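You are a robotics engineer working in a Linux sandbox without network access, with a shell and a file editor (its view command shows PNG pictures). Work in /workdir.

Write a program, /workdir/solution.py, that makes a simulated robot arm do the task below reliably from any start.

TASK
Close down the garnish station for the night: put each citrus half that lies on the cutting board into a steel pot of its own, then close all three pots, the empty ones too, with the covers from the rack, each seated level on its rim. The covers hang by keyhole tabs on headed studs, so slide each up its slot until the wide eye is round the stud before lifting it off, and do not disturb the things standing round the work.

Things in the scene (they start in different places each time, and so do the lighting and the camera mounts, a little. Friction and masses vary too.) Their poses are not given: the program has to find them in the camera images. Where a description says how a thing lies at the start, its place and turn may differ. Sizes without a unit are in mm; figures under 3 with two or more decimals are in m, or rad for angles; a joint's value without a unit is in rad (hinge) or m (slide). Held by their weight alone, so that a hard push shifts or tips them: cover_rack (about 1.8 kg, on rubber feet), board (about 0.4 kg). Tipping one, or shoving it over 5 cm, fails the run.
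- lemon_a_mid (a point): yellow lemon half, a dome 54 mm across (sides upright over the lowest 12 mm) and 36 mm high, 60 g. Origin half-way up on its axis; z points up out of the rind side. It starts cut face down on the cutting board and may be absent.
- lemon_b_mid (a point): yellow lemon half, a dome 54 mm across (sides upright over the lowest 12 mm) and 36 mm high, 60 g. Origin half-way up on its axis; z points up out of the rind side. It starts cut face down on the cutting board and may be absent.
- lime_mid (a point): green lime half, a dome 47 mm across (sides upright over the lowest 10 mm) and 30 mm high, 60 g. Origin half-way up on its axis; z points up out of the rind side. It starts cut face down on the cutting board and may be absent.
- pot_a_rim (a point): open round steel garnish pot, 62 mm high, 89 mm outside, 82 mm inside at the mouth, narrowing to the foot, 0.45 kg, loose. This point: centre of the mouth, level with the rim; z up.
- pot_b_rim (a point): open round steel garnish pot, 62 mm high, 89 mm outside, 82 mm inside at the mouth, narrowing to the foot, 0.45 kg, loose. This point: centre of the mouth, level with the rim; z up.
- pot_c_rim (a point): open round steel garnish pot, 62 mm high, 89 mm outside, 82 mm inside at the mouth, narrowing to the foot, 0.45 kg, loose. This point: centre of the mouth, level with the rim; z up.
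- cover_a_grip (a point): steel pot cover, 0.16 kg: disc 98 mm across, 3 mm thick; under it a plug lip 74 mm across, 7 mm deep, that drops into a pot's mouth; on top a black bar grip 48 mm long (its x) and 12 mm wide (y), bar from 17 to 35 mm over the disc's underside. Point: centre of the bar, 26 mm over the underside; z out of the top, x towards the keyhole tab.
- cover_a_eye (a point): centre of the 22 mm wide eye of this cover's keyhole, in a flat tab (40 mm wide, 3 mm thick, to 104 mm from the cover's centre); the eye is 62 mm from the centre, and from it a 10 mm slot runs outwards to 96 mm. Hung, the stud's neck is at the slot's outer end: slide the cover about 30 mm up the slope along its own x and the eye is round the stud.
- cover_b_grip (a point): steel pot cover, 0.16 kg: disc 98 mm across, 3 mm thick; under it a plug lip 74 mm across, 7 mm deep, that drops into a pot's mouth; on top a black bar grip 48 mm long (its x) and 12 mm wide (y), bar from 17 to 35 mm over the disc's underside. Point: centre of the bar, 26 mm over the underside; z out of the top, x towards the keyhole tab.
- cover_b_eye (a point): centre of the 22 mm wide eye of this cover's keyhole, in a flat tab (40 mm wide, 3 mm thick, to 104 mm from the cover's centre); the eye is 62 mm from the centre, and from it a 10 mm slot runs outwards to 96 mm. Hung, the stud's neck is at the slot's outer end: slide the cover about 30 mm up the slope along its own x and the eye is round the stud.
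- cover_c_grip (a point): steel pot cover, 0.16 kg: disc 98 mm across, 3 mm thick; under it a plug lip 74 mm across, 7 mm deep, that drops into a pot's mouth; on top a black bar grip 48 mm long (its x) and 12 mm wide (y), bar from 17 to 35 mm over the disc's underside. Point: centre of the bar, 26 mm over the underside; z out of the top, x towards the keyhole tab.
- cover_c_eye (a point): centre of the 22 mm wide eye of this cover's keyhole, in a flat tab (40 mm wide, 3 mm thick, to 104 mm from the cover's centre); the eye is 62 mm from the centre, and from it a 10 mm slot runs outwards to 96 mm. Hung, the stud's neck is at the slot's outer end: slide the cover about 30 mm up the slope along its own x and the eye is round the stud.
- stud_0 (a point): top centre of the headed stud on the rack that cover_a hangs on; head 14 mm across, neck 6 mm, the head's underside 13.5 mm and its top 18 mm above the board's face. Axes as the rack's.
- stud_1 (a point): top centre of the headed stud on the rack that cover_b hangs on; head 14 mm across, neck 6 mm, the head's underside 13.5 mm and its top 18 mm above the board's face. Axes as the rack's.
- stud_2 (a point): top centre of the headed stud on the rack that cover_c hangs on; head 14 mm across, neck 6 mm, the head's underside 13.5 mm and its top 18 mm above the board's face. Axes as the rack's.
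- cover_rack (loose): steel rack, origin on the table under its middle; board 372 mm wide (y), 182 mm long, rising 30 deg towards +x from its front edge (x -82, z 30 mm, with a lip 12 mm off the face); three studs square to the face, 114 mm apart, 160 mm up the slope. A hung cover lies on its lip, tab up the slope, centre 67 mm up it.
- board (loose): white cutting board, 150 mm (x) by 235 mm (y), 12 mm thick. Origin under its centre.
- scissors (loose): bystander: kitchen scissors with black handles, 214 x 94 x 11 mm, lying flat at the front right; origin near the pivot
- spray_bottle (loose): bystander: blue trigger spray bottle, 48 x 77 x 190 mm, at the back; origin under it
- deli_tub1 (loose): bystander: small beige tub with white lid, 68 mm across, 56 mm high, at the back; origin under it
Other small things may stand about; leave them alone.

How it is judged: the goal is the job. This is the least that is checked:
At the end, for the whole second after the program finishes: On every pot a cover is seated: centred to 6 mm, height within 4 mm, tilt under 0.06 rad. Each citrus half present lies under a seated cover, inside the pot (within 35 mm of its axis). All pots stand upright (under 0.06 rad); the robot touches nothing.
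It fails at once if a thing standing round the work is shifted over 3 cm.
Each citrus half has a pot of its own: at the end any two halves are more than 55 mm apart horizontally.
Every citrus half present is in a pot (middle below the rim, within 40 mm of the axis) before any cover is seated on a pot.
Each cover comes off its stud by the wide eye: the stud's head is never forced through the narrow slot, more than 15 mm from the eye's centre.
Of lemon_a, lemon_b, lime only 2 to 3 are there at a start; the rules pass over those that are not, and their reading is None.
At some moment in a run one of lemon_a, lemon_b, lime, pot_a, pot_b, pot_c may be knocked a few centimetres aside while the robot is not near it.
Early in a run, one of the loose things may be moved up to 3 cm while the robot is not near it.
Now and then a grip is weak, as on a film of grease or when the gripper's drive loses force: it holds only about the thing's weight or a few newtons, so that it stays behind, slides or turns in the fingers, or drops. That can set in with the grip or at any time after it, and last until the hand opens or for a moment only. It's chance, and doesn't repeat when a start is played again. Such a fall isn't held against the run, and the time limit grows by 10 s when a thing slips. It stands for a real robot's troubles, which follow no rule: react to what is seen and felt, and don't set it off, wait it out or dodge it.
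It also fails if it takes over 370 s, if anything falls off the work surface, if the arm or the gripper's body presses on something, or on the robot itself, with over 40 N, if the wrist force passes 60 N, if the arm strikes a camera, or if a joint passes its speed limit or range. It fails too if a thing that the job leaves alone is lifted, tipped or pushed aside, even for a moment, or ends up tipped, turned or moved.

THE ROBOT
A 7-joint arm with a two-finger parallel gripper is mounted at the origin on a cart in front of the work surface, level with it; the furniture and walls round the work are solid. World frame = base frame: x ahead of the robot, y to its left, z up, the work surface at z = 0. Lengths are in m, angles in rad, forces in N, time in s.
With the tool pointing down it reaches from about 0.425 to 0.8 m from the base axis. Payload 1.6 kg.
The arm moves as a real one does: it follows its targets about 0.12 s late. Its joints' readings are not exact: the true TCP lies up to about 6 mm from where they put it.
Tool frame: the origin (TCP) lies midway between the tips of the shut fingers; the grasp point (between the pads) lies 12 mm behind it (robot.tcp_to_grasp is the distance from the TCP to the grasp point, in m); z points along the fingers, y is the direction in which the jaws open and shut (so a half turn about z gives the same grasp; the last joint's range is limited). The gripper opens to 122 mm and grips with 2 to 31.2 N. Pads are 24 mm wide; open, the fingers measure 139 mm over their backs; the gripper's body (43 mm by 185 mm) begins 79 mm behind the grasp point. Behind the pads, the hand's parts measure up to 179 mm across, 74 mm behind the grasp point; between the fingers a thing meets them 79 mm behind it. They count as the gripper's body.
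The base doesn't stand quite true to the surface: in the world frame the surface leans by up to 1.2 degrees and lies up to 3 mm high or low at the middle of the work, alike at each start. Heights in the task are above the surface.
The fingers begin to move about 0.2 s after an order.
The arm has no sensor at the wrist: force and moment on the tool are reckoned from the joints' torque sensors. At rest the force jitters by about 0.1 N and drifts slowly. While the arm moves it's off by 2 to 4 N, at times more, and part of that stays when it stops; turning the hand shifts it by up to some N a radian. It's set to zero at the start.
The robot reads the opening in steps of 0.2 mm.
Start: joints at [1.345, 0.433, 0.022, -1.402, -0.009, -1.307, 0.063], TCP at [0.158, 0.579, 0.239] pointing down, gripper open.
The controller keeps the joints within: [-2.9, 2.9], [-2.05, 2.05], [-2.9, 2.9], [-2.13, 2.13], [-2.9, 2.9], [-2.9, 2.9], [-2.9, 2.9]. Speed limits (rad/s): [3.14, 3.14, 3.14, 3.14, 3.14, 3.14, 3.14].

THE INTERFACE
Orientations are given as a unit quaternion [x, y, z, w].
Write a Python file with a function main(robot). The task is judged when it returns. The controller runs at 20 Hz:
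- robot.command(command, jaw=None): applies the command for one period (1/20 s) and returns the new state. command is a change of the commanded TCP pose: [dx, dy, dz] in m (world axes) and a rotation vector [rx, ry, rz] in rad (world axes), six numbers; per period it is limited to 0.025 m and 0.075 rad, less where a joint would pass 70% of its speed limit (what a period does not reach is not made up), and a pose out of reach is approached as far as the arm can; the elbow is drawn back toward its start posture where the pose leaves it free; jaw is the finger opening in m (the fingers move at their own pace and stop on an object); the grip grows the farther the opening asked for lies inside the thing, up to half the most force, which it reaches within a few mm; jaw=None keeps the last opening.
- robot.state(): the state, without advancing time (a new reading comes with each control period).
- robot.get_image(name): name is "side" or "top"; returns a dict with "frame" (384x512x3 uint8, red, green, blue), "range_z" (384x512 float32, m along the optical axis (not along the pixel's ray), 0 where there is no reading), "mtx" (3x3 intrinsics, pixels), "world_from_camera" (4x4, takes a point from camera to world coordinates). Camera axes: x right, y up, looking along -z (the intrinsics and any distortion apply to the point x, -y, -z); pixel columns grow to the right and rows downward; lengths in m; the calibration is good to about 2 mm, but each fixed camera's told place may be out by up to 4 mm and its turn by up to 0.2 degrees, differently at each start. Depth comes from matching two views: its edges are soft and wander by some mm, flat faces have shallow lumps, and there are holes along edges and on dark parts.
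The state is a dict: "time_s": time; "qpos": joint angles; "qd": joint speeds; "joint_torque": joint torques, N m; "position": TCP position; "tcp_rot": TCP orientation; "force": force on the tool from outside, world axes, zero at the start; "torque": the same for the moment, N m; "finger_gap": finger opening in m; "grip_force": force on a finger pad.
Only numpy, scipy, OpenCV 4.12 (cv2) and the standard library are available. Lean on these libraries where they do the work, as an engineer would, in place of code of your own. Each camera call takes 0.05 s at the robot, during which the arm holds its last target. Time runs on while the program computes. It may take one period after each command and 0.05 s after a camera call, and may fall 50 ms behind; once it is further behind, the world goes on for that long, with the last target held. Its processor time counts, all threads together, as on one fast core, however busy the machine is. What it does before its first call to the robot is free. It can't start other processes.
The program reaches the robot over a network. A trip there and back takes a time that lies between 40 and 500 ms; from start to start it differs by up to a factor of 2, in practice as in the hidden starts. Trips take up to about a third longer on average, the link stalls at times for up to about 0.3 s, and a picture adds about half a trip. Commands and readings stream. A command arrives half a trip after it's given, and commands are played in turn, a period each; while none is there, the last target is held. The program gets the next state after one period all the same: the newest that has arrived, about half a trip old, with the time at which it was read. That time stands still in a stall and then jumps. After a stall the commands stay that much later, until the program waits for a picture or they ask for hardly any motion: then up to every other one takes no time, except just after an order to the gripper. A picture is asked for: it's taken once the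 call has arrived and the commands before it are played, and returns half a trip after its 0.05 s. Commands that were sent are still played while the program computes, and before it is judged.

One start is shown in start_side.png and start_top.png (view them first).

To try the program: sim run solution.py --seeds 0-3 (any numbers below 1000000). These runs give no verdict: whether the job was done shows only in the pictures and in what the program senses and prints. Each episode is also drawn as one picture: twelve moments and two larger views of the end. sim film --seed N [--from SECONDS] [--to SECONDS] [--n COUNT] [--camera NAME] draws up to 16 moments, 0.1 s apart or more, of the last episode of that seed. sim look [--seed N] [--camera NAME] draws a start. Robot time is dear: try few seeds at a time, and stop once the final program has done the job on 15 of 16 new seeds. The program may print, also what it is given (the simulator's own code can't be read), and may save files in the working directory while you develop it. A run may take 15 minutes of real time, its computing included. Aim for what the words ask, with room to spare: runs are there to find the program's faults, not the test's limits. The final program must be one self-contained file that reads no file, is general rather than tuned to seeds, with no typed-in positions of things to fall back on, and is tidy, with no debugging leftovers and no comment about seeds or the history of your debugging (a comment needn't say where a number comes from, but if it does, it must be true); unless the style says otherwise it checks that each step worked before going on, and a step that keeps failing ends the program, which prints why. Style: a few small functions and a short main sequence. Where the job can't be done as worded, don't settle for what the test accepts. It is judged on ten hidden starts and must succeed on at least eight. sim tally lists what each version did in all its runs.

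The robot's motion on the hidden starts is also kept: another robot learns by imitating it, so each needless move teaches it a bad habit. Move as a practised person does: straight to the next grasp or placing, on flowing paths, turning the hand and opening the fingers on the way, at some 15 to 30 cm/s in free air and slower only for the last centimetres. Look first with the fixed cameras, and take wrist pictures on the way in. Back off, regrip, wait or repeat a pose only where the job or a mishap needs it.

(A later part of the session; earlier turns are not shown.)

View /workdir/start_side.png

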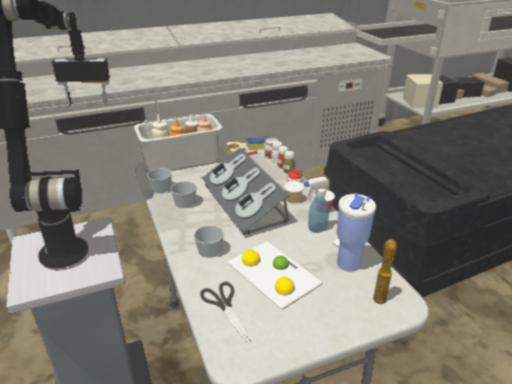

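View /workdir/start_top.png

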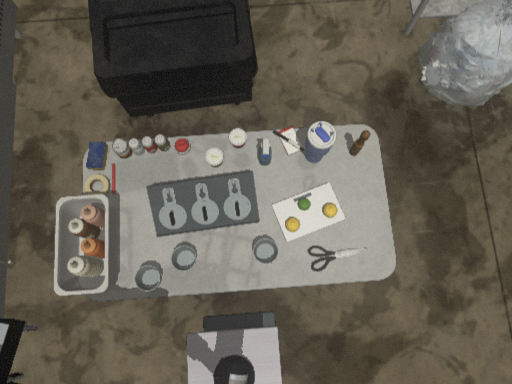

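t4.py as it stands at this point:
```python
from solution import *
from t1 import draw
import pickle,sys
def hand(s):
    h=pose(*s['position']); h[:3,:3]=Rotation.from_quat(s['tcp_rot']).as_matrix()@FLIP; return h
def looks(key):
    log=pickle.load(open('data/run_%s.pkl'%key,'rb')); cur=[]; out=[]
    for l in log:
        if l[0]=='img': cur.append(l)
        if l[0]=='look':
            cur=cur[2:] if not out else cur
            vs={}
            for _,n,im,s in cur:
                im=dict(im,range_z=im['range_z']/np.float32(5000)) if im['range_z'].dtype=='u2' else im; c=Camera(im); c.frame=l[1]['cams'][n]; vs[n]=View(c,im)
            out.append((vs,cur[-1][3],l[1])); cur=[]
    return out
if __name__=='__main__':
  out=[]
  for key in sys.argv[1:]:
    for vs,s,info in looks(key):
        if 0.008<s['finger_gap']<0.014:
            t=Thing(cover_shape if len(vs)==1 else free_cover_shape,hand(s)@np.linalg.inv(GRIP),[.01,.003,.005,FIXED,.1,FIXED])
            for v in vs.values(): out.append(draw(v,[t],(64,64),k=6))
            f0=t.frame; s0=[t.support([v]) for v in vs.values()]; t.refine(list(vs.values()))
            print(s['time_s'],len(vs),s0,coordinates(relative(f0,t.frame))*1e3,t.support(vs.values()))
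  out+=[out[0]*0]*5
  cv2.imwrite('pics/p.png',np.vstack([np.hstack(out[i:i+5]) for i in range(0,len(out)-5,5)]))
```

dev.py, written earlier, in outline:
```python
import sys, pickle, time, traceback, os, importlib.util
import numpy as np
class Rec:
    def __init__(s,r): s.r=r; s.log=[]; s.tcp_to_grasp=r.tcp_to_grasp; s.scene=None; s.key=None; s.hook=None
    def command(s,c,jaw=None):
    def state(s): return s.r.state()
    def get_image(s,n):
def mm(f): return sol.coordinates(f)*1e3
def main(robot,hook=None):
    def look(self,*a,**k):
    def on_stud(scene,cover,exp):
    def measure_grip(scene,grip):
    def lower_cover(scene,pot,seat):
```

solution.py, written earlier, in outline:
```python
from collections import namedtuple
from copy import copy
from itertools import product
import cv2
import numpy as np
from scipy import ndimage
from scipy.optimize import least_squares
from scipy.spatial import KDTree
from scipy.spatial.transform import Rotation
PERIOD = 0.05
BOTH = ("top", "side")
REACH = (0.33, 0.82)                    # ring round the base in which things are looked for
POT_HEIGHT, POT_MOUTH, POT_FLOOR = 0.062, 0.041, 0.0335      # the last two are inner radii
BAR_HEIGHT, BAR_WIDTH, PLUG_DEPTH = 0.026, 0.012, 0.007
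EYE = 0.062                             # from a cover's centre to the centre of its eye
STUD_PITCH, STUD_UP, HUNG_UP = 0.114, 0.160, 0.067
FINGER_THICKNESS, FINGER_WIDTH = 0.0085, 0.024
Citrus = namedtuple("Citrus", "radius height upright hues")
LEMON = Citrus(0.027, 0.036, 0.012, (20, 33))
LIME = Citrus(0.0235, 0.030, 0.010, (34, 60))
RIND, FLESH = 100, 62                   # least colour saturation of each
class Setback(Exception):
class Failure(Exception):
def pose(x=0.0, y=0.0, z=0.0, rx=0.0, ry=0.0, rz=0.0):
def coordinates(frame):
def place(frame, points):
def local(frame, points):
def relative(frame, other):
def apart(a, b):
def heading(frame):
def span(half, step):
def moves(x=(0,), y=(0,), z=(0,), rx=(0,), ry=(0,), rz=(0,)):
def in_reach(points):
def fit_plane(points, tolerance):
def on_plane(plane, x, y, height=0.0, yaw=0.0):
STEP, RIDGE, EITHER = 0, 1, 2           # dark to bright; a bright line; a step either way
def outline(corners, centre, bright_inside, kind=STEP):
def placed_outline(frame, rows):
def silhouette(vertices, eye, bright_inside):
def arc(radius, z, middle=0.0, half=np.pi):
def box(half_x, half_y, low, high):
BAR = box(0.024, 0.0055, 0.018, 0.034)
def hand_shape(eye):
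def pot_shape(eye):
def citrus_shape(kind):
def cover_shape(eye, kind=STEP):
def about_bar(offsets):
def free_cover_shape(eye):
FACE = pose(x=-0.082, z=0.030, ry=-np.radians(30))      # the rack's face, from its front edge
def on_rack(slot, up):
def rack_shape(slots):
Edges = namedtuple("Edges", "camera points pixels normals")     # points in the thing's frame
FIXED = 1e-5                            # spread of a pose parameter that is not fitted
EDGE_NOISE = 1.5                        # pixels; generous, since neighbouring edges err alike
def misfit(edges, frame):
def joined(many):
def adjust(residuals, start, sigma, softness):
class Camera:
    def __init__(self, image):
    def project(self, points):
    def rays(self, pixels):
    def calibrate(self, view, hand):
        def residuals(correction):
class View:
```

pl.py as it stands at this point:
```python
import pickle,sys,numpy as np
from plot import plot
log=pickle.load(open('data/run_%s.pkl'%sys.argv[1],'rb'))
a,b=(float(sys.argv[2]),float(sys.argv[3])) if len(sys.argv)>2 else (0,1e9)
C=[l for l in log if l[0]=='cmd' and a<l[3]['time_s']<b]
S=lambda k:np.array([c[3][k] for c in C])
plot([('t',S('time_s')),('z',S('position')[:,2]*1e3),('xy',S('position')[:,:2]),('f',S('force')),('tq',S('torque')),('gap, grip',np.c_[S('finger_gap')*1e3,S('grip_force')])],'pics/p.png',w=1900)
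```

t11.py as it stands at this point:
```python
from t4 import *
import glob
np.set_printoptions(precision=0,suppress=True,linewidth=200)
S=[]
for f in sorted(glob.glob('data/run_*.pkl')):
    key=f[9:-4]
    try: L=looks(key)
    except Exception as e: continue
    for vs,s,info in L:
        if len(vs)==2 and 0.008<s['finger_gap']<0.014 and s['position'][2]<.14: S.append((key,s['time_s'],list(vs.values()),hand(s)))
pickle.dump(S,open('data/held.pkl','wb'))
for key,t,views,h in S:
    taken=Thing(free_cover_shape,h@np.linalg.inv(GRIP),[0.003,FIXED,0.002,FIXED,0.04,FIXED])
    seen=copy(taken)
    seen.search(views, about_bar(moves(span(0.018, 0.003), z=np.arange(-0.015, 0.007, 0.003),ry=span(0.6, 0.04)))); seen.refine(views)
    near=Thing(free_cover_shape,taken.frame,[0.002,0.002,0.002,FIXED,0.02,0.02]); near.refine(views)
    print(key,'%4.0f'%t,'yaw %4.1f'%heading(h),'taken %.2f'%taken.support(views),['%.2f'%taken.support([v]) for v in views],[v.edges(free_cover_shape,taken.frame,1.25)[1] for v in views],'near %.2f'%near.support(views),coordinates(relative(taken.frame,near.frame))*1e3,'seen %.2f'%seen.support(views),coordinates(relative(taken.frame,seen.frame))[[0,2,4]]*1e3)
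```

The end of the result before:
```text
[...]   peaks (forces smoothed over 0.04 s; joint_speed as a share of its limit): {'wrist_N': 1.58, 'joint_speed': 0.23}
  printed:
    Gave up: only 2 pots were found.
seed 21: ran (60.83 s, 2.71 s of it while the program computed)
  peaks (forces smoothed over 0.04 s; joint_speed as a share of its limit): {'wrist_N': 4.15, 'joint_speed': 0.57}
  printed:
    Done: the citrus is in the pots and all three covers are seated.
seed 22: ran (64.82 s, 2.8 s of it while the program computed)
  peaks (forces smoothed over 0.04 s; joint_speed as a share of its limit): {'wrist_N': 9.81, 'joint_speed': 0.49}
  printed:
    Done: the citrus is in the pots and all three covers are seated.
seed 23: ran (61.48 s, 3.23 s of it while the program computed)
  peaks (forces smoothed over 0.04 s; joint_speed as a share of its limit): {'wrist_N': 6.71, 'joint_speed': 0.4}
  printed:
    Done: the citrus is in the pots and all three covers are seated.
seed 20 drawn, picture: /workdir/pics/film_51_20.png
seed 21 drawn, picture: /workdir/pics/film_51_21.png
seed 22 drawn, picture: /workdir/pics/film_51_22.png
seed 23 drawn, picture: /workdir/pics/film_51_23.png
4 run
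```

```bash
cd /workdir && sim run dev.py --seeds 20 | tail -6; cat t1.py | head -30
```

View /workdir/pics/film_51_20.png

```text
  peaks (forces smoothed over 0.04 s; joint_speed as a share of its limit): {'wrist_N': 1.57, 'joint_speed': 0.23}
  printed:
    Gave up: only 2 pots were found.
    key 0.33400
seed 20 drawn, picture: /workdir/pics/film_52_20.png
1 run
from solution import *
import pickle,glob,time
np.set_printoptions(precision=1,suppress=True,linewidth=170)
def draw(v,things,size=(330,200),org=None,k=4):
    if org is None:
        org=(v.camera.project(things[0].frame[:3,3])[0]-np.array(size)/2).round().astype(int)
    org=np.array(org)
    a=cv2.resize(cv2.getRectSubPix(np.ascontiguousarray(v.rgb[...,::-1]),size,tuple(map(float,org+(np.array(size)-1)/2))),None,fx=k,fy=k,interpolation=cv2.INTER_CUBIC)
    for t in things:
        for p in v.trace(t.shape,t.frame)[1]: cv2.circle(a,tuple(((p-org+.5)*k-.5).round().astype(int)),1,(0,0,255),-1)
    return a
if __name__=='__main__':
  out=[]
  for i,f in enumerate(sorted(glob.glob('data/cap*'))):
    s,ims=pickle.load(open(f,'rb')); t0=time.time()
    views=[View(Camera(im),im) for n,im in ims[:2]]
    cl=[v.points(v.depth>0) for v in views]; cl=[c[in_reach(c)&(c[:,2]>-0.03)&(c[:,2]<0.3)] for c in cl]
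    pl=[fit_plane(c[c[:,2]<0.03][::10],0.003) for c in cl]; table=np.mean(pl,0)
    print(i,'plane',[np.r_[p[:2],p@(0.5,0,1)]*1e3 for p in pl])
    W=np.vstack(cl); h=W[:,2]-np.c_[W[:,:2],np.ones(len(W))]@table
    m=(h>0.03)&(h<0.07)
    H,xe,ye=np.histogram2d(W[m,0],W[m,1],[np.arange(0.25,0.9,0.004),np.arange(-0.8,0.8,0.004)])
    g=np.hypot(*np.mgrid[-16:17,-16:17])*4; k=(abs(g-40)<6)*1.-(g<28)*1.5-((g>52)&(g<64))*1.
    S=cv2.filter2D(np.minimum(H,1),-1,k); pots=[]
    for j in range(6):
        a,b=np.unravel_index(S.argmax(),S.shape); sc=S.max(); S[max(a-18,0):a+18,max(b-18,0):b+18]=-1e3
        p=Thing(pot_shape,on_plane(table,xe[a]+.002,ye[b]+.002,POT_HEIGHT),[.02,.02,.01,1e-5,1e-5,1e-5]); p.search(views,moves(span(.012,.003),span(.012,.003),span(.006,.003))); p.refine(views)
        print('   ',p.frame[:3,3]*1e3,'dz %.1f'%((p.frame[2,3]-table@(*p.frame[:2,3],1)-POT_HEIGHT)*1e3),sc,[round(p.support([v]) or -1,2) for v in views],[np.median(misfit(e,p.frame)).round(2) for e in p.evidence]); pots.append(p)
    print(time.time()-t0)
    for p in pots[:3]:
```

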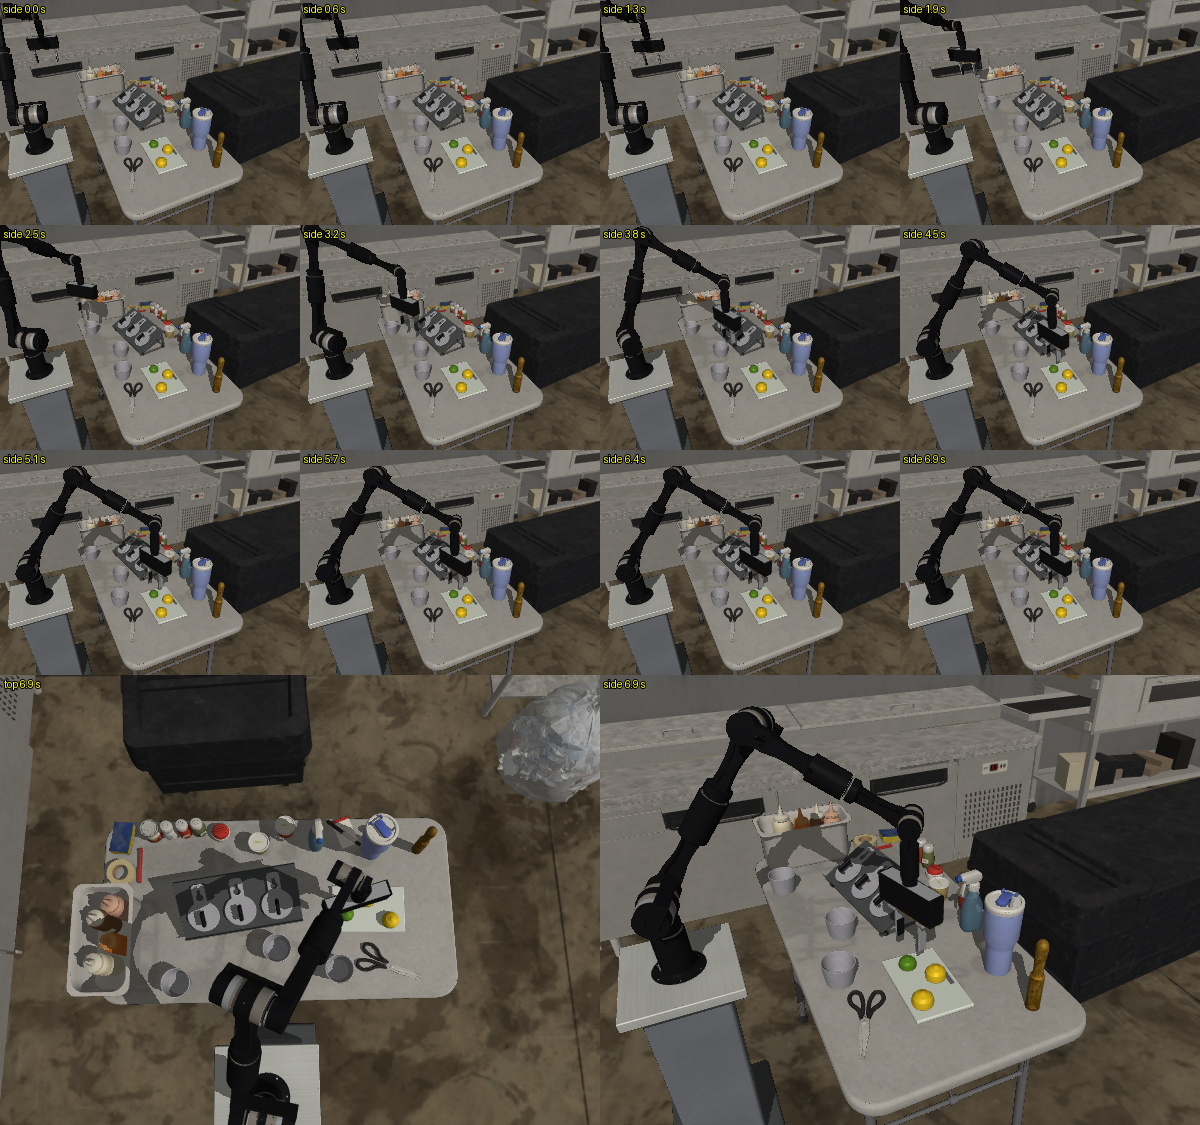

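```bash
cd /workdir && cat > t15.py <<'E'
from t4 import *
import solution as sol, glob
np.set_printoptions(precision=1,suppress=True,linewidth=200)
def replay(key):
    log=pickle.load(open('data/run_%s.pkl'%key,'rb')); ims=[l for l in log if l[0]=='img'][:4]
    class R:
        def __init__(s): s.i=0; s.s=ims[0][3]
        def state(s): return s.s
        def command(s,*a): return s.s
        def get_image(s,n):
            _,m,im,s.s=ims[s.i]; s.i+=1; assert m==n
            return dict(im,range_z=im['range_z']/np.float32(5000)) if im['range_z'].dtype=='u2' else im
    return Scene(R())
if __name__=='__main__':
  out=[]
  for key in sys.argv[1:] or [f[9:-4] for f in sorted(glob.glob('data/run_*'))]:
    sc=replay(key); made=[]; oi=Pot.__init__
    def init(s,f): oi(s,f); s.f0=f; made.append(s)
    Pot.__init__=init; sc.track_pot=lambda p:None
    try: sc.look()
    except Failure as e: print(e)
    Pot.__init__=oi
    print(key,'rack %.2f'%(sc.rack.support(sc.first) if sc.rack else 0),*['| %s%s %.2f %s'%('' if p in sc.pots else 'X',p.frame[:3,3]*1e3,p.support(sc.first),['%.2f'%p.support([v]) for v in sc.first]) for p in made[:6]])
    if len(sys.argv)>1:
        for v in sc.first: out.append(np.hstack([draw(v,[p],(60,60),k=6) for p in made[:5]]))
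        cv2.imwrite('pics/p.png',np.vstack(out))
E
python t15.py; python t15.py 0.33400 >/dev/null
```

View /workdir/pics/p.png

```text
0.30039 rack 0.83 | [460.2 -78.6  61.4] 0.91 ['0.98', '0.84'] | [449.2 310.4  62.1] 0.79 ['0.97', '0.64'] | [426.5 130.7  62. ] 0.87 ['1.00', '0.75']
0.30286 rack 0.86 | [488.6 -79.9  58.3] 0.95 ['1.00', '0.91'] | [416.4 105.6  59.5] 0.96 ['1.00', '0.93'] | X[ 760.3 -346.2   61.6] 0.31 ['nan', '0.30'] | [377.5 314.7  59.3] 0.84 ['1.00', '0.70']
0.30364 rack 0.88 | [ 458.3 -110.7   60.8] 0.79 ['0.86', '0.73'] | [430.3 132.4  59.7] 0.84 ['0.97', '0.73'] | [446.8 281.8  59. ] 0.76 ['0.83', '0.70']
0.30412 rack 0.87 | [ 419.2 -166.5   60.4] 0.94 ['1.00', '0.89'] | [482.5  43.1  59.9] 0.81 ['0.80', '0.82'] | [472.3 161.9  58.7] 0.95 ['1.00', '0.91']
0.30561 rack 0.91 | [ 409.1 -189.6   58. ] 0.91 ['0.98', '0.84'] | [476.3  71.5  57.4] 0.83 ['1.00', '0.68'] | [466.  216.   55.9] 0.88 ['1.00', '0.77']
0.30599 rack 0.88 | [ 432.3 -176.5   61. ] 0.93 ['1.00', '0.86'] | [423.1  75.5  59.5] 0.95 ['1.00', '0.91'] | [477.6 261.9  58.5] 0.95 ['1.00', '0.91']
0.30981 rack 0.87 | [ 411.1 -135.4   60. ] 0.95 ['1.00', '0.89'] | [450.6 112.7  58.1] 0.96 ['1.00', '0.93'] | [393.9 294.3  59.1] 0.94 ['1.00', '0.89']
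0.31277 rack 0.90 | [468.3 -39.5  59.3] 0.95 ['1.00', '0.91'] | X[ 760.2 -347.4   56.5] 0.27 ['nan', '0.25'] | [455.  131.8  58.1] 0.98 ['1.00', '0.95'] | [501.2 312.2  56.5] 0.93 ['1.00', '0.86']
0.31663 rack 0.89 | [ 394.6 -216.7   61.7] 0.91 ['1.00', '0.82'] | [439.8 249.6  58.8] 0.89 ['0.95', '0.84'] | [437.5 -39.2  60.1] 0.92 ['0.98', '0.86']
0.32538 rack 0.89 | [ 443.2 -191.8   58.5] 0.93 ['1.00', '0.86'] | [432.4  80.6  58.6] 0.95 ['1.00', '0.91'] | X[ 802.7 -185.7   60.9] 0.42 ['0.45', '0.38'] | X[379.8 438.   69.5] 0.29 ['0.66', '0.00'] | [507.7 276.9  56.9] 0.94 ['1.00', '0.89']
0.32588 rack 0.86 | [421.3 -94.5  59.1] 0.96 ['1.00', '0.91'] | [414.9 101.3  60.2] 0.94 ['1.00', '0.89'] | [373.  261.3  59.9] 0.91 ['1.00', '0.84']
0.32752 rack 0.88 | [459.9  66.4  58.9] 0.96 ['1.00', '0.93'] | [448.2 227.6  58.8] 0.95 ['1.00', '0.91'] | [476.8 -73.4  58.5] 0.90 ['0.95', '0.84']
0.32808 rack 0.86 | [ 431.5 -142.6   59.7] 0.89 ['1.00', '0.77'] | [448.2  55.3  59.1] 0.92 ['1.00', '0.84'] | [414.1 308.8  58.6] 0.86 ['1.00', '0.75']
0.32846 rack 0.89 | [461.  -64.3  58.6] 0.93 ['0.95', '0.91'] | [460.7  61.6  58.7] 0.93 ['0.95', '0.91'] | X[ 806.8 -197.6   52.7] 0.47 ['0.64', '0.26'] | [533.5 281.7  55. ] 0.95 ['1.00', '0.91']
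0.32981 rack 0.86 | [ 440.1 -185.9   60.7] 0.93 ['0.98', '0.89'] | X[ 804.6 -200.2   55.8] 0.45 ['0.59', '0.29'] | [446.2  13.1  60.8] 0.97 ['1.00', '0.93'] | [440.1 198.8  62. ] 0.91 ['0.95', '0.89']
0.32983 rack 0.87 | [ 405.6 -157.4   60.4] 0.95 ['1.00', '0.89'] | [437.2  -8.5  59.2] 0.98 ['1.00', '0.95'] | [411.4 257.6  58.9] 0.95 ['0.97', '0.93']
only 1 pots were found
0.33400 rack 0.00 | [ 392.4 -220.1   61. ] 0.60 ['0.80', '0.41'] | X[438.8 -40.3  59.9] 0.54 ['0.72', '0.36'] | X[339.5 266.1  61.5] 0.51 ['0.65', '0.39'] | X[574.9 418.8  47.1] 0.14 ['0.10', '0.16'] | X[479.4 502.7  58. ] 0.20 ['0.29', 'nan'] | X[ 758.3 -329.5   53.3] 0.16 ['nan', '0.09']
```

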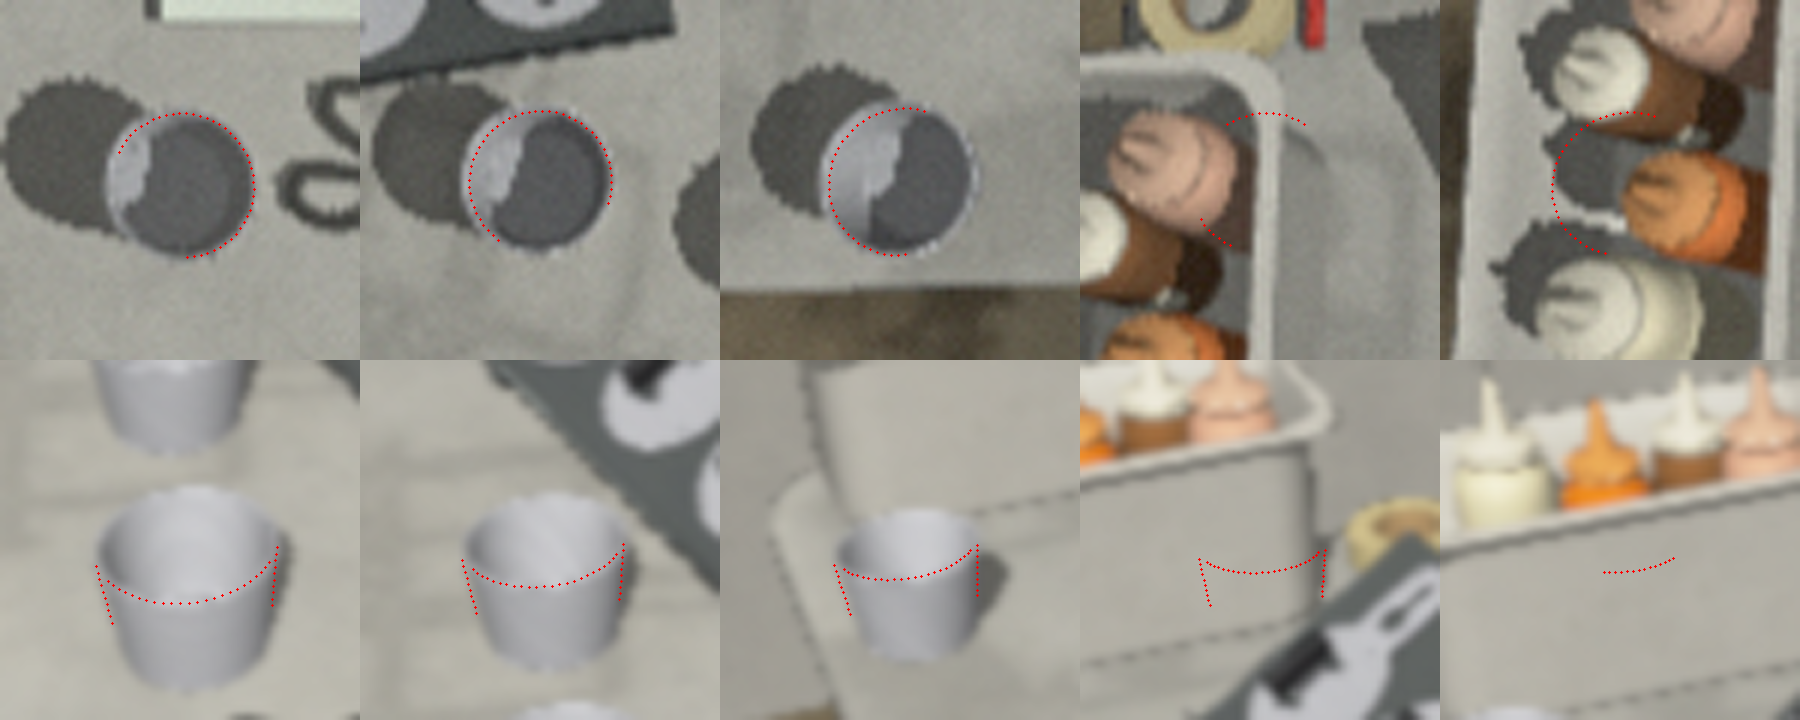

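```bash
cd /workdir && cat cap.py; time sim look --seed 100 --camera top; ls -t pics | head -3
```

```text
import numpy as np, pickle, time, os
def main(robot):
    s=robot.state()
    out=[]
    for n in ['top','side']:
        im=robot.get_image(n); out.append((n,im))
    key='%.5f'%out[0][1]['world_from_camera'][0,3]
    print(key)
    pickle.dump((s,out),open('data/capx_%s.pkl'%key,'wb'))
picture: /workdir/pics/look_1.png
look_1.png
p.png
film_52_20.png

real	0m6.065s
user	0m0.062s
sys	0m0.012s
```

```bash
cd /workdir && for s in $(seq 101 147); do sim look --seed $s --camera top >/dev/null; done; python -c "
import cv2,numpy as np
ims=[cv2.imread('pics/look_%d.png'%i) for i in range(1,49)]; print(ims[0].shape)
H,W=ims[0].shape[:2]; out=[]
for i,a in enumerate(ims):
    a=cv2.resize(a[int(.5*H):int(.76*H),int(.22*W):int(.66*W)],(300,133),interpolation=cv2.INTER_AREA); cv2.putText(a,str(100+i),(2,14),0,.5,(0,0,255),1); out.append(a)
cv2.imwrite('pics/lights.png',np.vstack([np.hstack(out[i:i+6]) for i in range(0,48,6)]))"
```

View /workdir/pics/lights.png

```text
(384, 512, 3)
```

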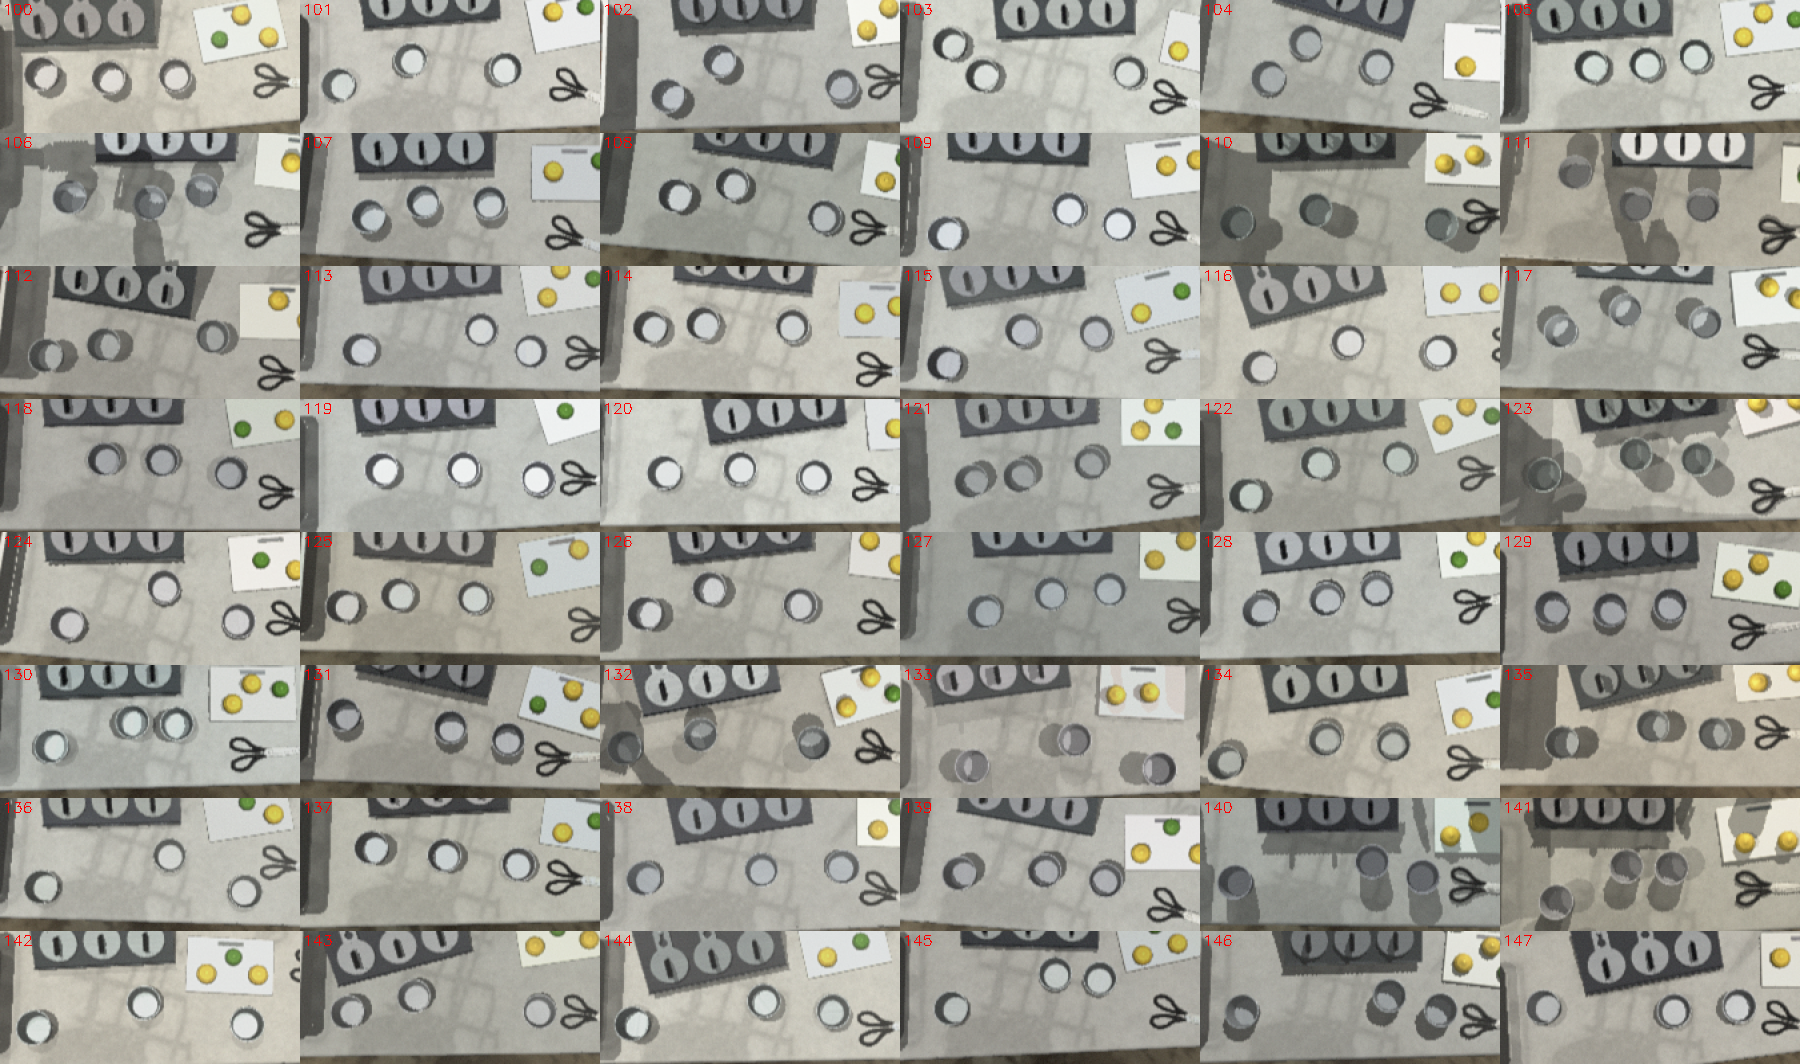

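```bash
cd /workdir && cat > dev_first.py <<'E'
import sys; sys.path.insert(0,'/workdir')
import dev
sol=dev.sol
def main(robot):
    def survey(self): raise sol.Failure('recorded')
    sol.Scene.survey=survey
    dev.main(robot)
E
for s in 106 110-111 117 123 132-133 135 140-141 146; do sim run dev_first.py --seeds $s | grep -E "ran|key|Gave|Error"; done; python t15.py | tail -40
```

```text
seed 106: ran (8.01 s, 0.17 s of it while the program computed)
    Gave up: recorded.
    key 0.29414
seed 110: ran (7.04 s, 0.1 s of it while the program computed)
    Gave up: recorded.
    key 0.30596
seed 111: ran (7.5 s, 0.07 s of it while the program computed)
    Gave up: recorded.
    key 0.33304
seed 117: ran (6.79 s)
    Gave up: recorded.
    key 0.33486
seed 123: ran (7.6 s, 0.05 s of it while the program computed)
    Gave up: recorded.
    key 0.30890
seed 132: ran (7.2 s, 0.07 s of it while the program computed)
    Gave up: recorded.
    key 0.32471
seed 133: ran (6.26 s, 0.07 s of it while the program computed)
    Gave up: recorded.
    key 0.32156
seed 135: ran (7.47 s)
    Gave up: recorded.
    key 0.30510
seed 140: ran (7.46 s, 0.15 s of it while the program computed)
    Gave up: recorded.
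    key 0.32731
seed 141: ran (7.4 s, 0.07 s of it while the program computed)
    Gave up: recorded.
    key 0.30836
seed 146: ran (6.87 s, 0.05 s of it while the program computed)
    Gave up: recorded.
    key 0.32688
0.29414 rack 0.88 | [ 470.2 -146.2   57.3] 0.93 ['0.98', '0.89'] | [439.8 -14.   57.1] 0.90 ['0.98', '0.82'] | [456.1 194.7  56.3] 0.88 ['0.86', '0.89']
0.30039 rack 0.83 | [460.2 -78.6  61.4] 0.91 ['0.98', '0.84'] | [449.2 310.4  62.1] 0.79 ['0.97', '0.64'] | [426.5 130.7  62. ] 0.87 ['1.00', '0.75']
0.30286 rack 0.86 | [488.6 -79.9  58.3] 0.95 ['1.00', '0.91'] | [416.4 105.6  59.5] 0.96 ['1.00', '0.93'] | X[ 760.3 -346.2   61.6] 0.31 ['nan', '0.30'] | [377.5 314.7  59.3] 0.84 ['1.00', '0.70']
0.30364 rack 0.88 | [ 458.3 -110.7   60.8] 0.79 ['0.86', '0.73'] | [430.3 132.4  59.7] 0.84 ['0.97', '0.73'] | [446.8 281.8  59. ] 0.76 ['0.83', '0.70']
0.30412 rack 0.87 | [ 419.2 -166.5   60.4] 0.94 ['1.00', '0.89'] | [482.5  43.1  59.9] 0.81 ['0.80', '0.82'] | [472.3 161.9  58.7] 0.95 ['1.00', '0.91']
0.30510 rack 0.94 | [ 414.1 -160.4   58.7] 0.94 ['0.98', '0.91'] | [433.2   1.6  58.4] 0.94 ['0.95', '0.93'] | X[ 805.4 -198.4   57.7] 0.43 ['0.63', '0.18'] | [387.4 236.4  59.8] 0.85 ['0.95', '0.77']
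0.30561 rack 0.91 | [ 409.1 -189.6   58. ] 0.91 ['0.98', '0.84'] | [476.3  71.5  57.4] 0.83 ['1.00', '0.68'] | [466.  216.   55.9] 0.88 ['1.00', '0.77']
0.30596 rack 0.90 | [ 392.6 -238.1   58.4] 0.90 ['0.93', '0.86'] | [419.5  86.7  56.8] 0.96 ['1.00', '0.93'] | X[ 761.1 -347.5   50.6] 0.22 ['nan', '0.18'] | [380.7 286.3  56.5] 0.79 ['1.00', '0.61']
0.30599 rack 0.88 | [ 432.3 -176.5   61. ] 0.93 ['1.00', '0.86'] | [423.1  75.5  59.5] 0.95 ['1.00', '0.91'] | [477.6 261.9  58.5] 0.95 ['1.00', '0.91']
0.30836 rack 0.90 | [452.4 -60.   59.4] 0.79 ['0.91', '0.68'] | X[ 755.2 -338.    58.7] 0.20 ['nan', '0.16'] | [386.5 236.3  61.1] 0.75 ['0.97', '0.57'] | [463.7  57.2  58.2] 0.75 ['0.85', '0.66']
0.30890 rack 0.91 | [ 438.7 -116.9   58.2] 0.83 ['0.80', '0.86'] | [452.7  43.1  58.6] 0.91 ['1.00', '0.82'] | X[ 805.6 -197.6   51.1] 0.39 ['0.41', '0.36'] | X[ 755.7 -352.8   56.3] 0.33 ['nan', '0.27'] | [404.9 276.7  60.7] 0.86 ['0.97', '0.77']
0.30981 rack 0.87 | [ 411.1 -135.4   60. ] 0.95 ['1.00', '0.89'] | [450.6 112.7  58.1] 0.96 ['1.00', '0.93'] | [393.9 294.3  59.1] 0.94 ['1.00', '0.89']
0.31277 rack 0.90 | [468.3 -39.5  59.3] 0.95 ['1.00', '0.91'] | X[ 760.2 -347.4   56.5] 0.27 ['nan', '0.25'] | [455.  131.8  58.1] 0.98 ['1.00', '0.95'] | [501.2 312.2  56.5] 0.93 ['1.00', '0.86']
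0.31663 rack 0.89 | [ 394.6 -216.7   61.7] 0.91 ['1.00', '0.82'] | [439.8 249.6  58.8] 0.89 ['0.95', '0.84'] | [437.5 -39.2  60.1] 0.92 ['0.98', '0.86']
0.32156 rack 0.88 | [ 341.4 -263.1   63. ] 0.80 ['1.00', '0.61'] | [372.9 216.7  62.9] 0.82 ['1.00', '0.66'] | X[ 804.6 -182.6   47. ] 0.34 ['0.40', '0.28'] | [426.5 -49.2  61.6] 0.80 ['1.00', '0.59']
0.32471 rack 0.88 | [ 396.  -180.    61.2] 0.90 ['0.98', '0.82'] | [409.4 113.6  60.4] 0.89 ['0.97', '0.82'] | X[ 755.  -336.5   56.9] 0.19 ['nan', '0.14'] | X[ 809.2 -187.7   61.8] 0.42 ['0.48', '0.36'] | [372.3 306.4  59.6] 0.78 ['1.00', '0.59']
0.32538 rack 0.89 | [ 443.2 -191.8   58.5] 0.93 ['1.00', '0.86'] | [432.4  80.6  58.6] 0.95 ['1.00', '0.91'] | X[ 802.7 -185.7   60.9] 0.42 ['0.45', '0.38'] | X[379.8 438.   69.5] 0.29 ['0.66', '0.00'] | [507.7 276.9  56.9] 0.94 ['1.00', '0.89']
0.32588 rack 0.86 | [421.3 -94.5  59.1] 0.96 ['1.00', '0.91'] | [414.9 101.3  60.2] 0.94 ['1.00', '0.89'] | [373.  261.3  59.9] 0.91 ['1.00', '0.84']
0.32688 rack 0.86 | [ 400.3 -225.9   61.4] 0.85 ['0.95', '0.75'] | [440.7 -92.9  60. ] 0.84 ['0.98', '0.70'] | [409.6 292.3  61.7] 0.79 ['0.92', '0.68']
0.32731 rack 0.89 | [ 404.9 -202.8   60.3] 0.81 ['0.85', '0.77'] | [440.5 -73.2  59.5] 0.82 ['1.00', '0.64'] | [386.3 276.7  59.8] 0.74 ['0.89', '0.61']
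0.32752 rack 0.88 | [459.9  66.4  58.9] 0.96 ['1.00', '0.93'] | [448.2 227.6  58.8] 0.95 ['1.00', '0.91'] | [476.8 -73.4  58.5] 0.90 ['0.95', '0.84']
0.32808 rack 0.86 | [ 431.5 -142.6   59.7] 0.89 ['1.00', '0.77'] | [448.2  55.3  59.1] 0.92 ['1.00', '0.84'] | [414.1 308.8  58.6] 0.86 ['1.00', '0.75']
0.32846 rack 0.89 | [461.  -64.3  58.6] 0.93 ['0.95', '0.91'] | [460.7  61.6  58.7] 0.93 ['0.95', '0.91'] | X[ 806.8 -197.6   52.7] 0.47 ['0.64', '0.26'] | [533.5 281.7  55. ] 0.95 ['1.00', '0.91']
0.32981 rack 0.86 | [ 440.1 -185.9   60.7] 0.93 ['0.98', '0.89'] | X[ 804.6 -200.2   55.8] 0.45 ['0.59', '0.29'] | [446.2  13.1  60.8] 0.97 ['1.00', '0.93'] | [440.1 198.8  62. ] 0.91 ['0.95', '0.89']
0.32983 rack 0.87 | [ 405.6 -157.4   60.4] 0.95 ['1.00', '0.89'] | [437.2  -8.5  59.2] 0.98 ['1.00', '0.95'] | [411.4 257.6  58.9] 0.95 ['0.97', '0.93']
0.33304 rack 0.89 | [ 435.6 -121.2   59.4] 0.71 ['0.74', '0.68'] | [426.1  49.8  57.9] 0.60 ['0.60', '0.61'] | [502.3 213.8  58.3] 0.65 ['0.76', '0.57']
only 1 pots were found
0.33400 rack 0.00 | [ 392.4 -220.1   61. ] 0.60 ['0.80', '0.41'] | X[438.8 -40.3  59.9] 0.54 ['0.72', '0.36'] | X[339.5 266.1  61.5] 0.51 ['0.65', '0.39'] | X[574.9 418.8  47.1] 0.14 ['0.10', '0.16'] | X[479.4 502.7  58. ] 0.20 ['0.29', 'nan'] | X[ 758.3 -329.5   53.3] 0.16 ['nan', '0.09']
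0.33486 rack 0.87 | [483.2  81.3  62.5] 0.73 ['0.92', '0.57'] | [ 456.5 -128.7   62. ] 0.76 ['1.00', '0.52'] | [425.1 249.3  64.3] 0.67 ['0.97', '0.41']
```

```bash
cd /workdir && cat > t16.py <<'E'
from t15 import *
rows=[]
for key in sys.argv[1:]:
    sc=replay(key); made=[]; oi=Pot.__init__
    def init(s,f): oi(s,f); made.append(s)
    Pot.__init__=init; sc.track_pot=lambda p:None
    try: sc.look()
    except Failure as e: print(e)
    Pot.__init__=oi
    P=[p for p in made if p.frame[0,3]<.6 and abs(p.frame[1,3])<.35][:3]
    row=[]
    for v in sc.first:
        for p in P:
            org=(v.camera.project(p.frame[:3,3])[0]-(19,16)).round().astype(int)
            row.append(draw(v,[],(38,38),org=org,k=8))
    rows.append(np.hstack(row))
cv2.imwrite('pics/p.png',np.vstack(rows))
E
python t16.py 0.33400 0.33304 0.33486 0.32731 0.32156
```

View /workdir/pics/p.png

```text
only 1 pots were found
```

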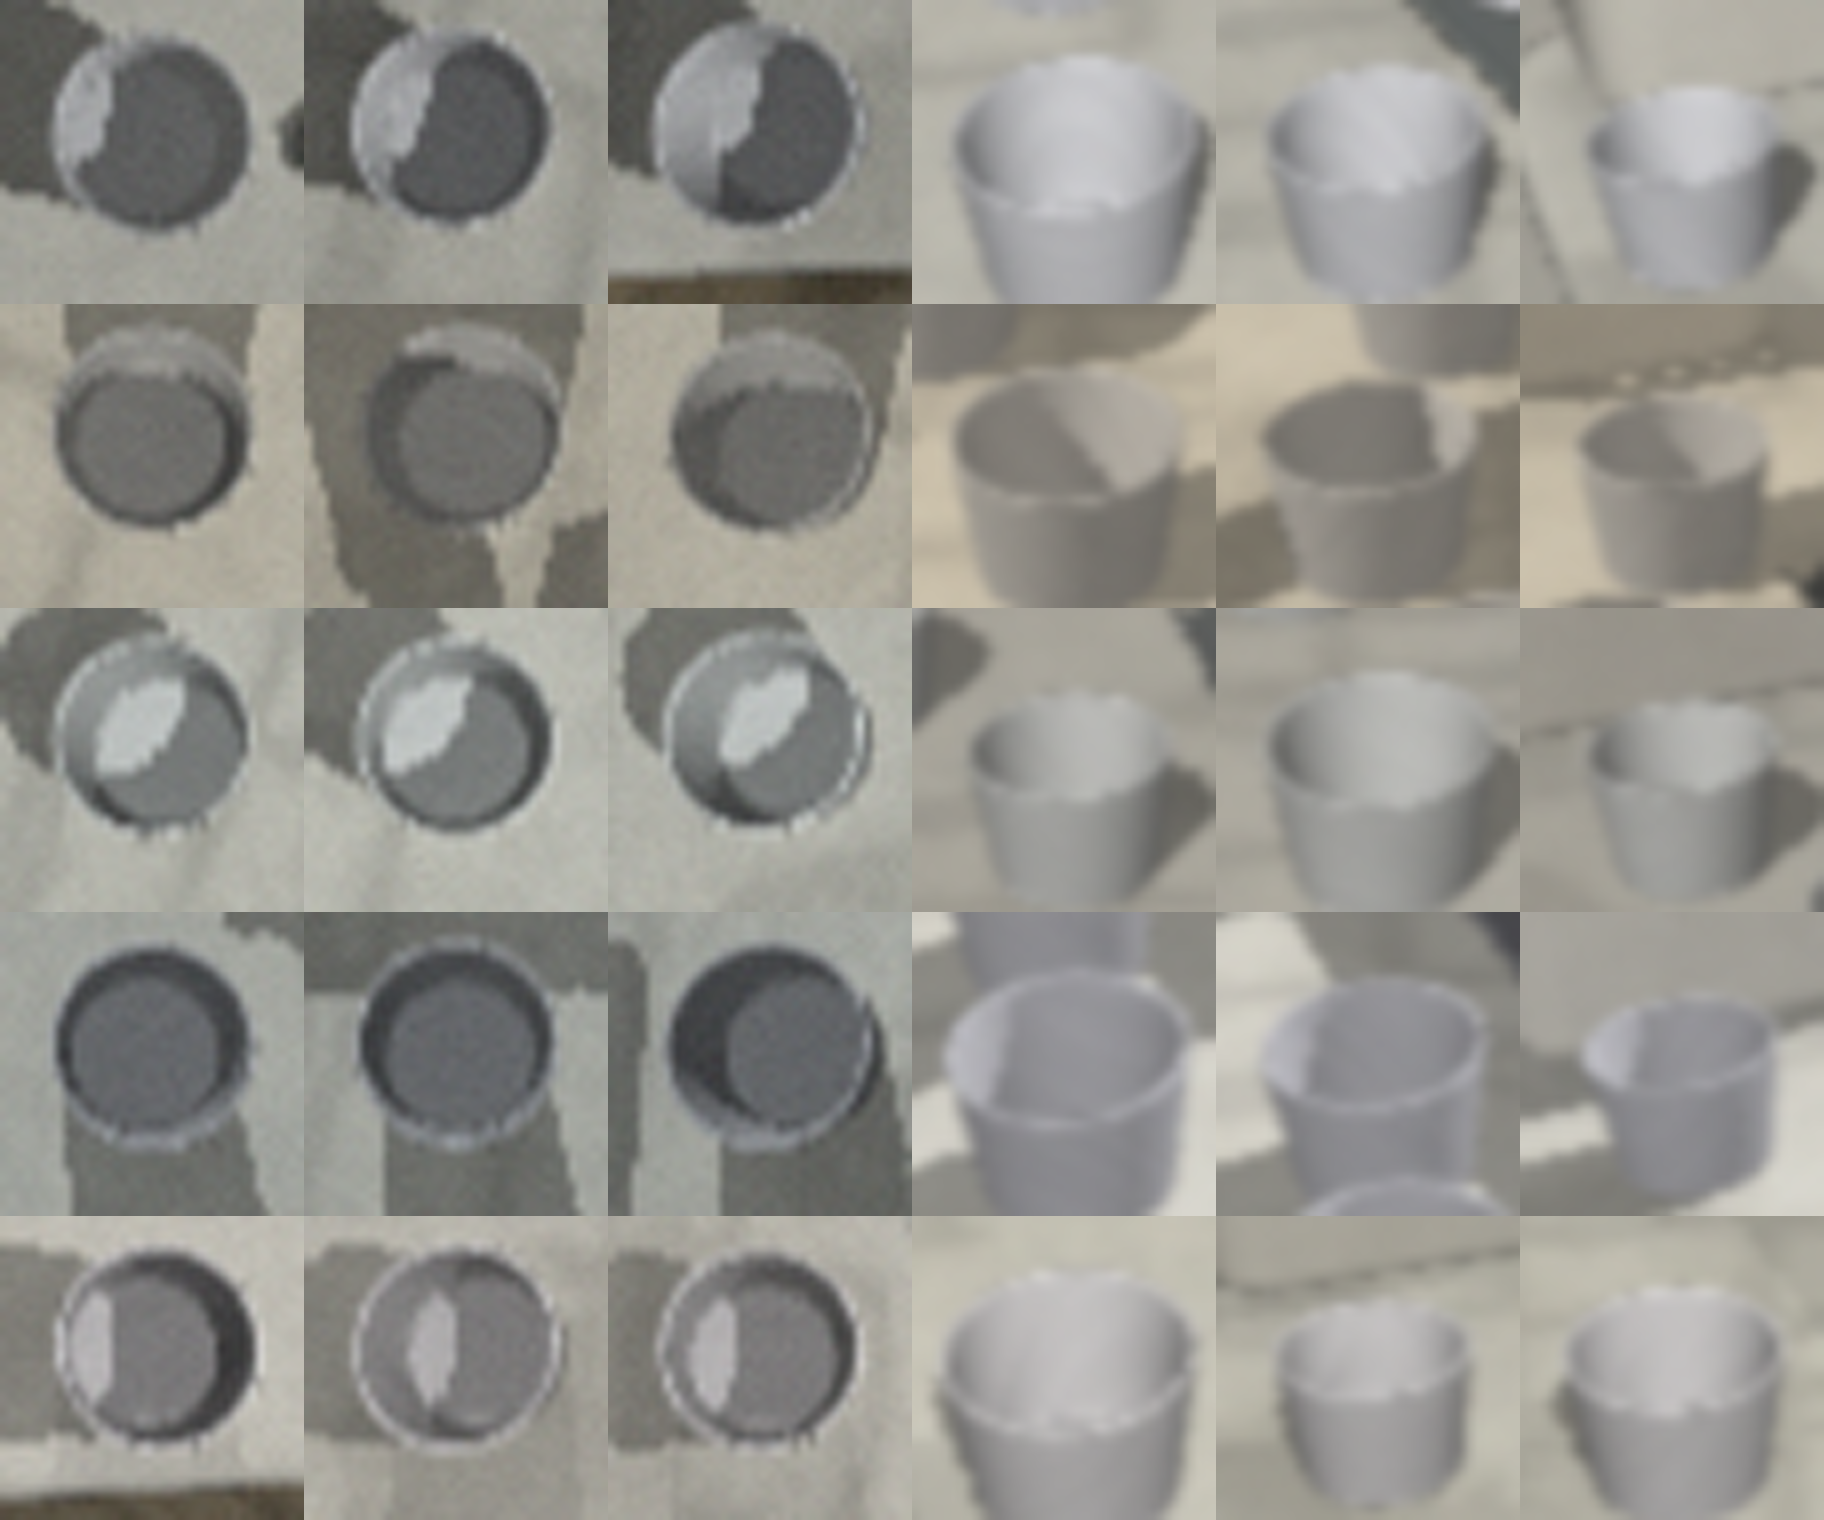

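```bash
cd /workdir && cat > t17.py <<'E'
from t15 import *
import os
if not os.path.exists('data/firsts.pkl'):
    D=[]
    for f in sorted(glob.glob('data/run_*')):
        key=f[9:-4]; sc=replay(key); made=[]; oi=Pot.__init__
        def init(s,f): oi(s,f); made.append(s)
        Pot.__init__=init; sc.track_pot=lambda p:None
        try: sc.look()
        except Failure as e: pass
        Pot.__init__=oi
        P=[p.frame for p in made if p.frame[0,3]<.6 and abs(p.frame[1,3])<.35][:3]
        D.append((key,sc.first,sc.views,P,[p.frame for p in made if not(p.frame[0,3]<.6 and abs(p.frame[1,3])<.35)]))
    pickle.dump(D,open('data/firsts.pkl','wb'))
D=pickle.load(open('data/firsts.pkl','rb'))
old=View.contrast
def contrast(self, channel, kinds, pixels, normals):
    image, gap = getattr(self, channel), np.choose(kinds.astype(int),[0.6,1.5,0.6,GAP])[:, None]
    dark, middle, bright = (sample(image, pixels + s * gap * normals) for s in (-1, 0, 1))
    step = np.where(kinds == EITHER, abs(bright - dark), bright - dark)
    step=np.where(kinds==3,np.maximum(middle-dark,0)+np.maximum(middle-bright,0),step)
    return np.where(kinds == RIDGE, middle - (dark + bright) / 2, step), middle + 0.02
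View.contrast=contrast
def mk(full,side,flank):
    def shape(eye):
        towards, centre = np.arctan2(eye[1], eye[0]), np.zeros(3)
        lean = np.hypot(eye[0], eye[1]) / eye[2]
        if lean < 0.6:
            w = np.pi if full else np.arccos(np.clip(-0.06 / max(lean, 1e-3), -1, 1))
            return outline(arc(.0428, 0, towards + np.pi, w), centre, False,3)
        parts = [outline(arc(0.0428, 0, towards, 1.1), centre, False, side)]
        for s in (-1, 1):
            fl = np.array([[0, s * 0.0433, -0.006], [0, s * 0.0385, -0.045]])
            parts.append(outline(place(pose(rz=towards), fl), centre, False,flank))
        return np.vstack(parts)
    return shape
q=lambda a,p=(0,5,25,50):np.array2string(np.nanpercentile(a,p),precision=2)
for name,shape,GAP in (('old',pot_shape,1),('arc',mk(0,1,0),1.1),('full',mk(1,1,0),1.1),('full+side',mk(1,3,0),1.1),('full+side+fl',mk(1,3,2),1.1),('arc+side',mk(0,3,0),1.1)):
    T=[];F=[];d=[];rep=[];hit=0;n=0
    for key,first,second,P,X in D:
        def th(f): t=Pot(f); t.shape=shape; return t
        for f in P:
            t=th(f); t.search(first,NEARBY); t.refine(first); T.append((t.support(first),t.support(first[:1]),t.support(first[1:]))); d.append((t.frame-f)[:3,3]*1e3)
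            u=th(t.frame); u.refine(second)
            if u.support(second[:1])>.5: rep.append(np.linalg.norm((u.frame-t.frame)[:2,3])*1e3)
            t=th(f); far=KDTree([g[:2,3] for g in P]).query((f@KNOCKS)[:,:2,3])[0]>.015
            t.search(first,KNOCKS[far]); t.refine(first)
            if min(apart(t.frame,g) for g in P)>.006: F.append((t.support(first),t.support(first[:1])))
    T,F,d=map(np.array,(T,F,d))
    print(name,'true both',q(T[:,0]),'top',q(T[:,1]),'side',q(T[:,2]),'| false both',q(F[:,0],(50,95,100)),'top',q(F[:,1],(50,95,100)),'| shift',d.mean(0),d.std(0),abs(d).max(0),'repeat',q(rep,(50,90,100)))
E
python t17.py
```

```text
old true both [0.46 0.66 0.82 0.9 ] top [0.57 0.75 0.95 1.  ] side [0.32 0.55 0.7  0.83] | false both [0.3  0.45 0.52] top [0.37 0.67 1.  ] | shift [ 0.   0.  -0.1] [0.1 0.2 0.4] [0.7 1.1 2.3] repeat [0.14 0.77 2.58]
arc true both [0.65 0.74 0.84 0.92] top [0.86 0.93 0.98 1.  ] side [0.36 0.46 0.7  0.84] | false both [0.37 0.51 0.55] top [0.46 0.87 1.  ] | shift [ 0.3  0.3 -0.2] [0.5 0.6 0.5] [1.8 2.2 2.2] repeat [0.16 0.68 2.13]
full true both [0.74 0.77 0.84 0.87] top [0.72 0.76 0.89 0.94] side [0.39 0.5  0.7  0.84] | false both [0.37 0.53 0.69] top [0.37 0.82 0.88] | shift [ 0.2  0.4 -0.3] [0.5 0.7 0.7] [1.9 2.6 2.4] repeat [0.15 0.63 1.91]
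full+side true both [0.77 0.8  0.86 0.9 ] top [0.7  0.76 0.9  0.95] side [0.55 0.64 0.79 0.86] | false both [0.37 0.55 0.69] top [0.36 0.8  0.88] | shift [ 0.3  0.5 -0.8] [0.6 0.8 1. ] [2.1 2.9 4.1] repeat [0.19 0.58 1.78]
full+side+fl true both [0.77 0.81 0.86 0.9 ] top [0.7  0.76 0.9  0.94] side [0.61 0.69 0.81 0.89] | false both [0.39 0.56 0.69] top [0.38 0.81 0.88] | shift [ 0.3  0.4 -0.7] [0.6 0.8 1. ] [2.  2.8 4.1] repeat [0.16 0.58 1.74]
arc+side true both [0.76 0.81 0.87 0.92] top [0.81 0.91 0.97 1.  ] side [0.55 0.66 0.77 0.86] | false both [0.35 0.5  0.54] top [0.41 0.85 0.97] | shift [ 0.3  0.4 -0.8] [0.5 0.7 1. ] [2.1 2.8 4.1] repeat [0.18 0.56 1.89]
```

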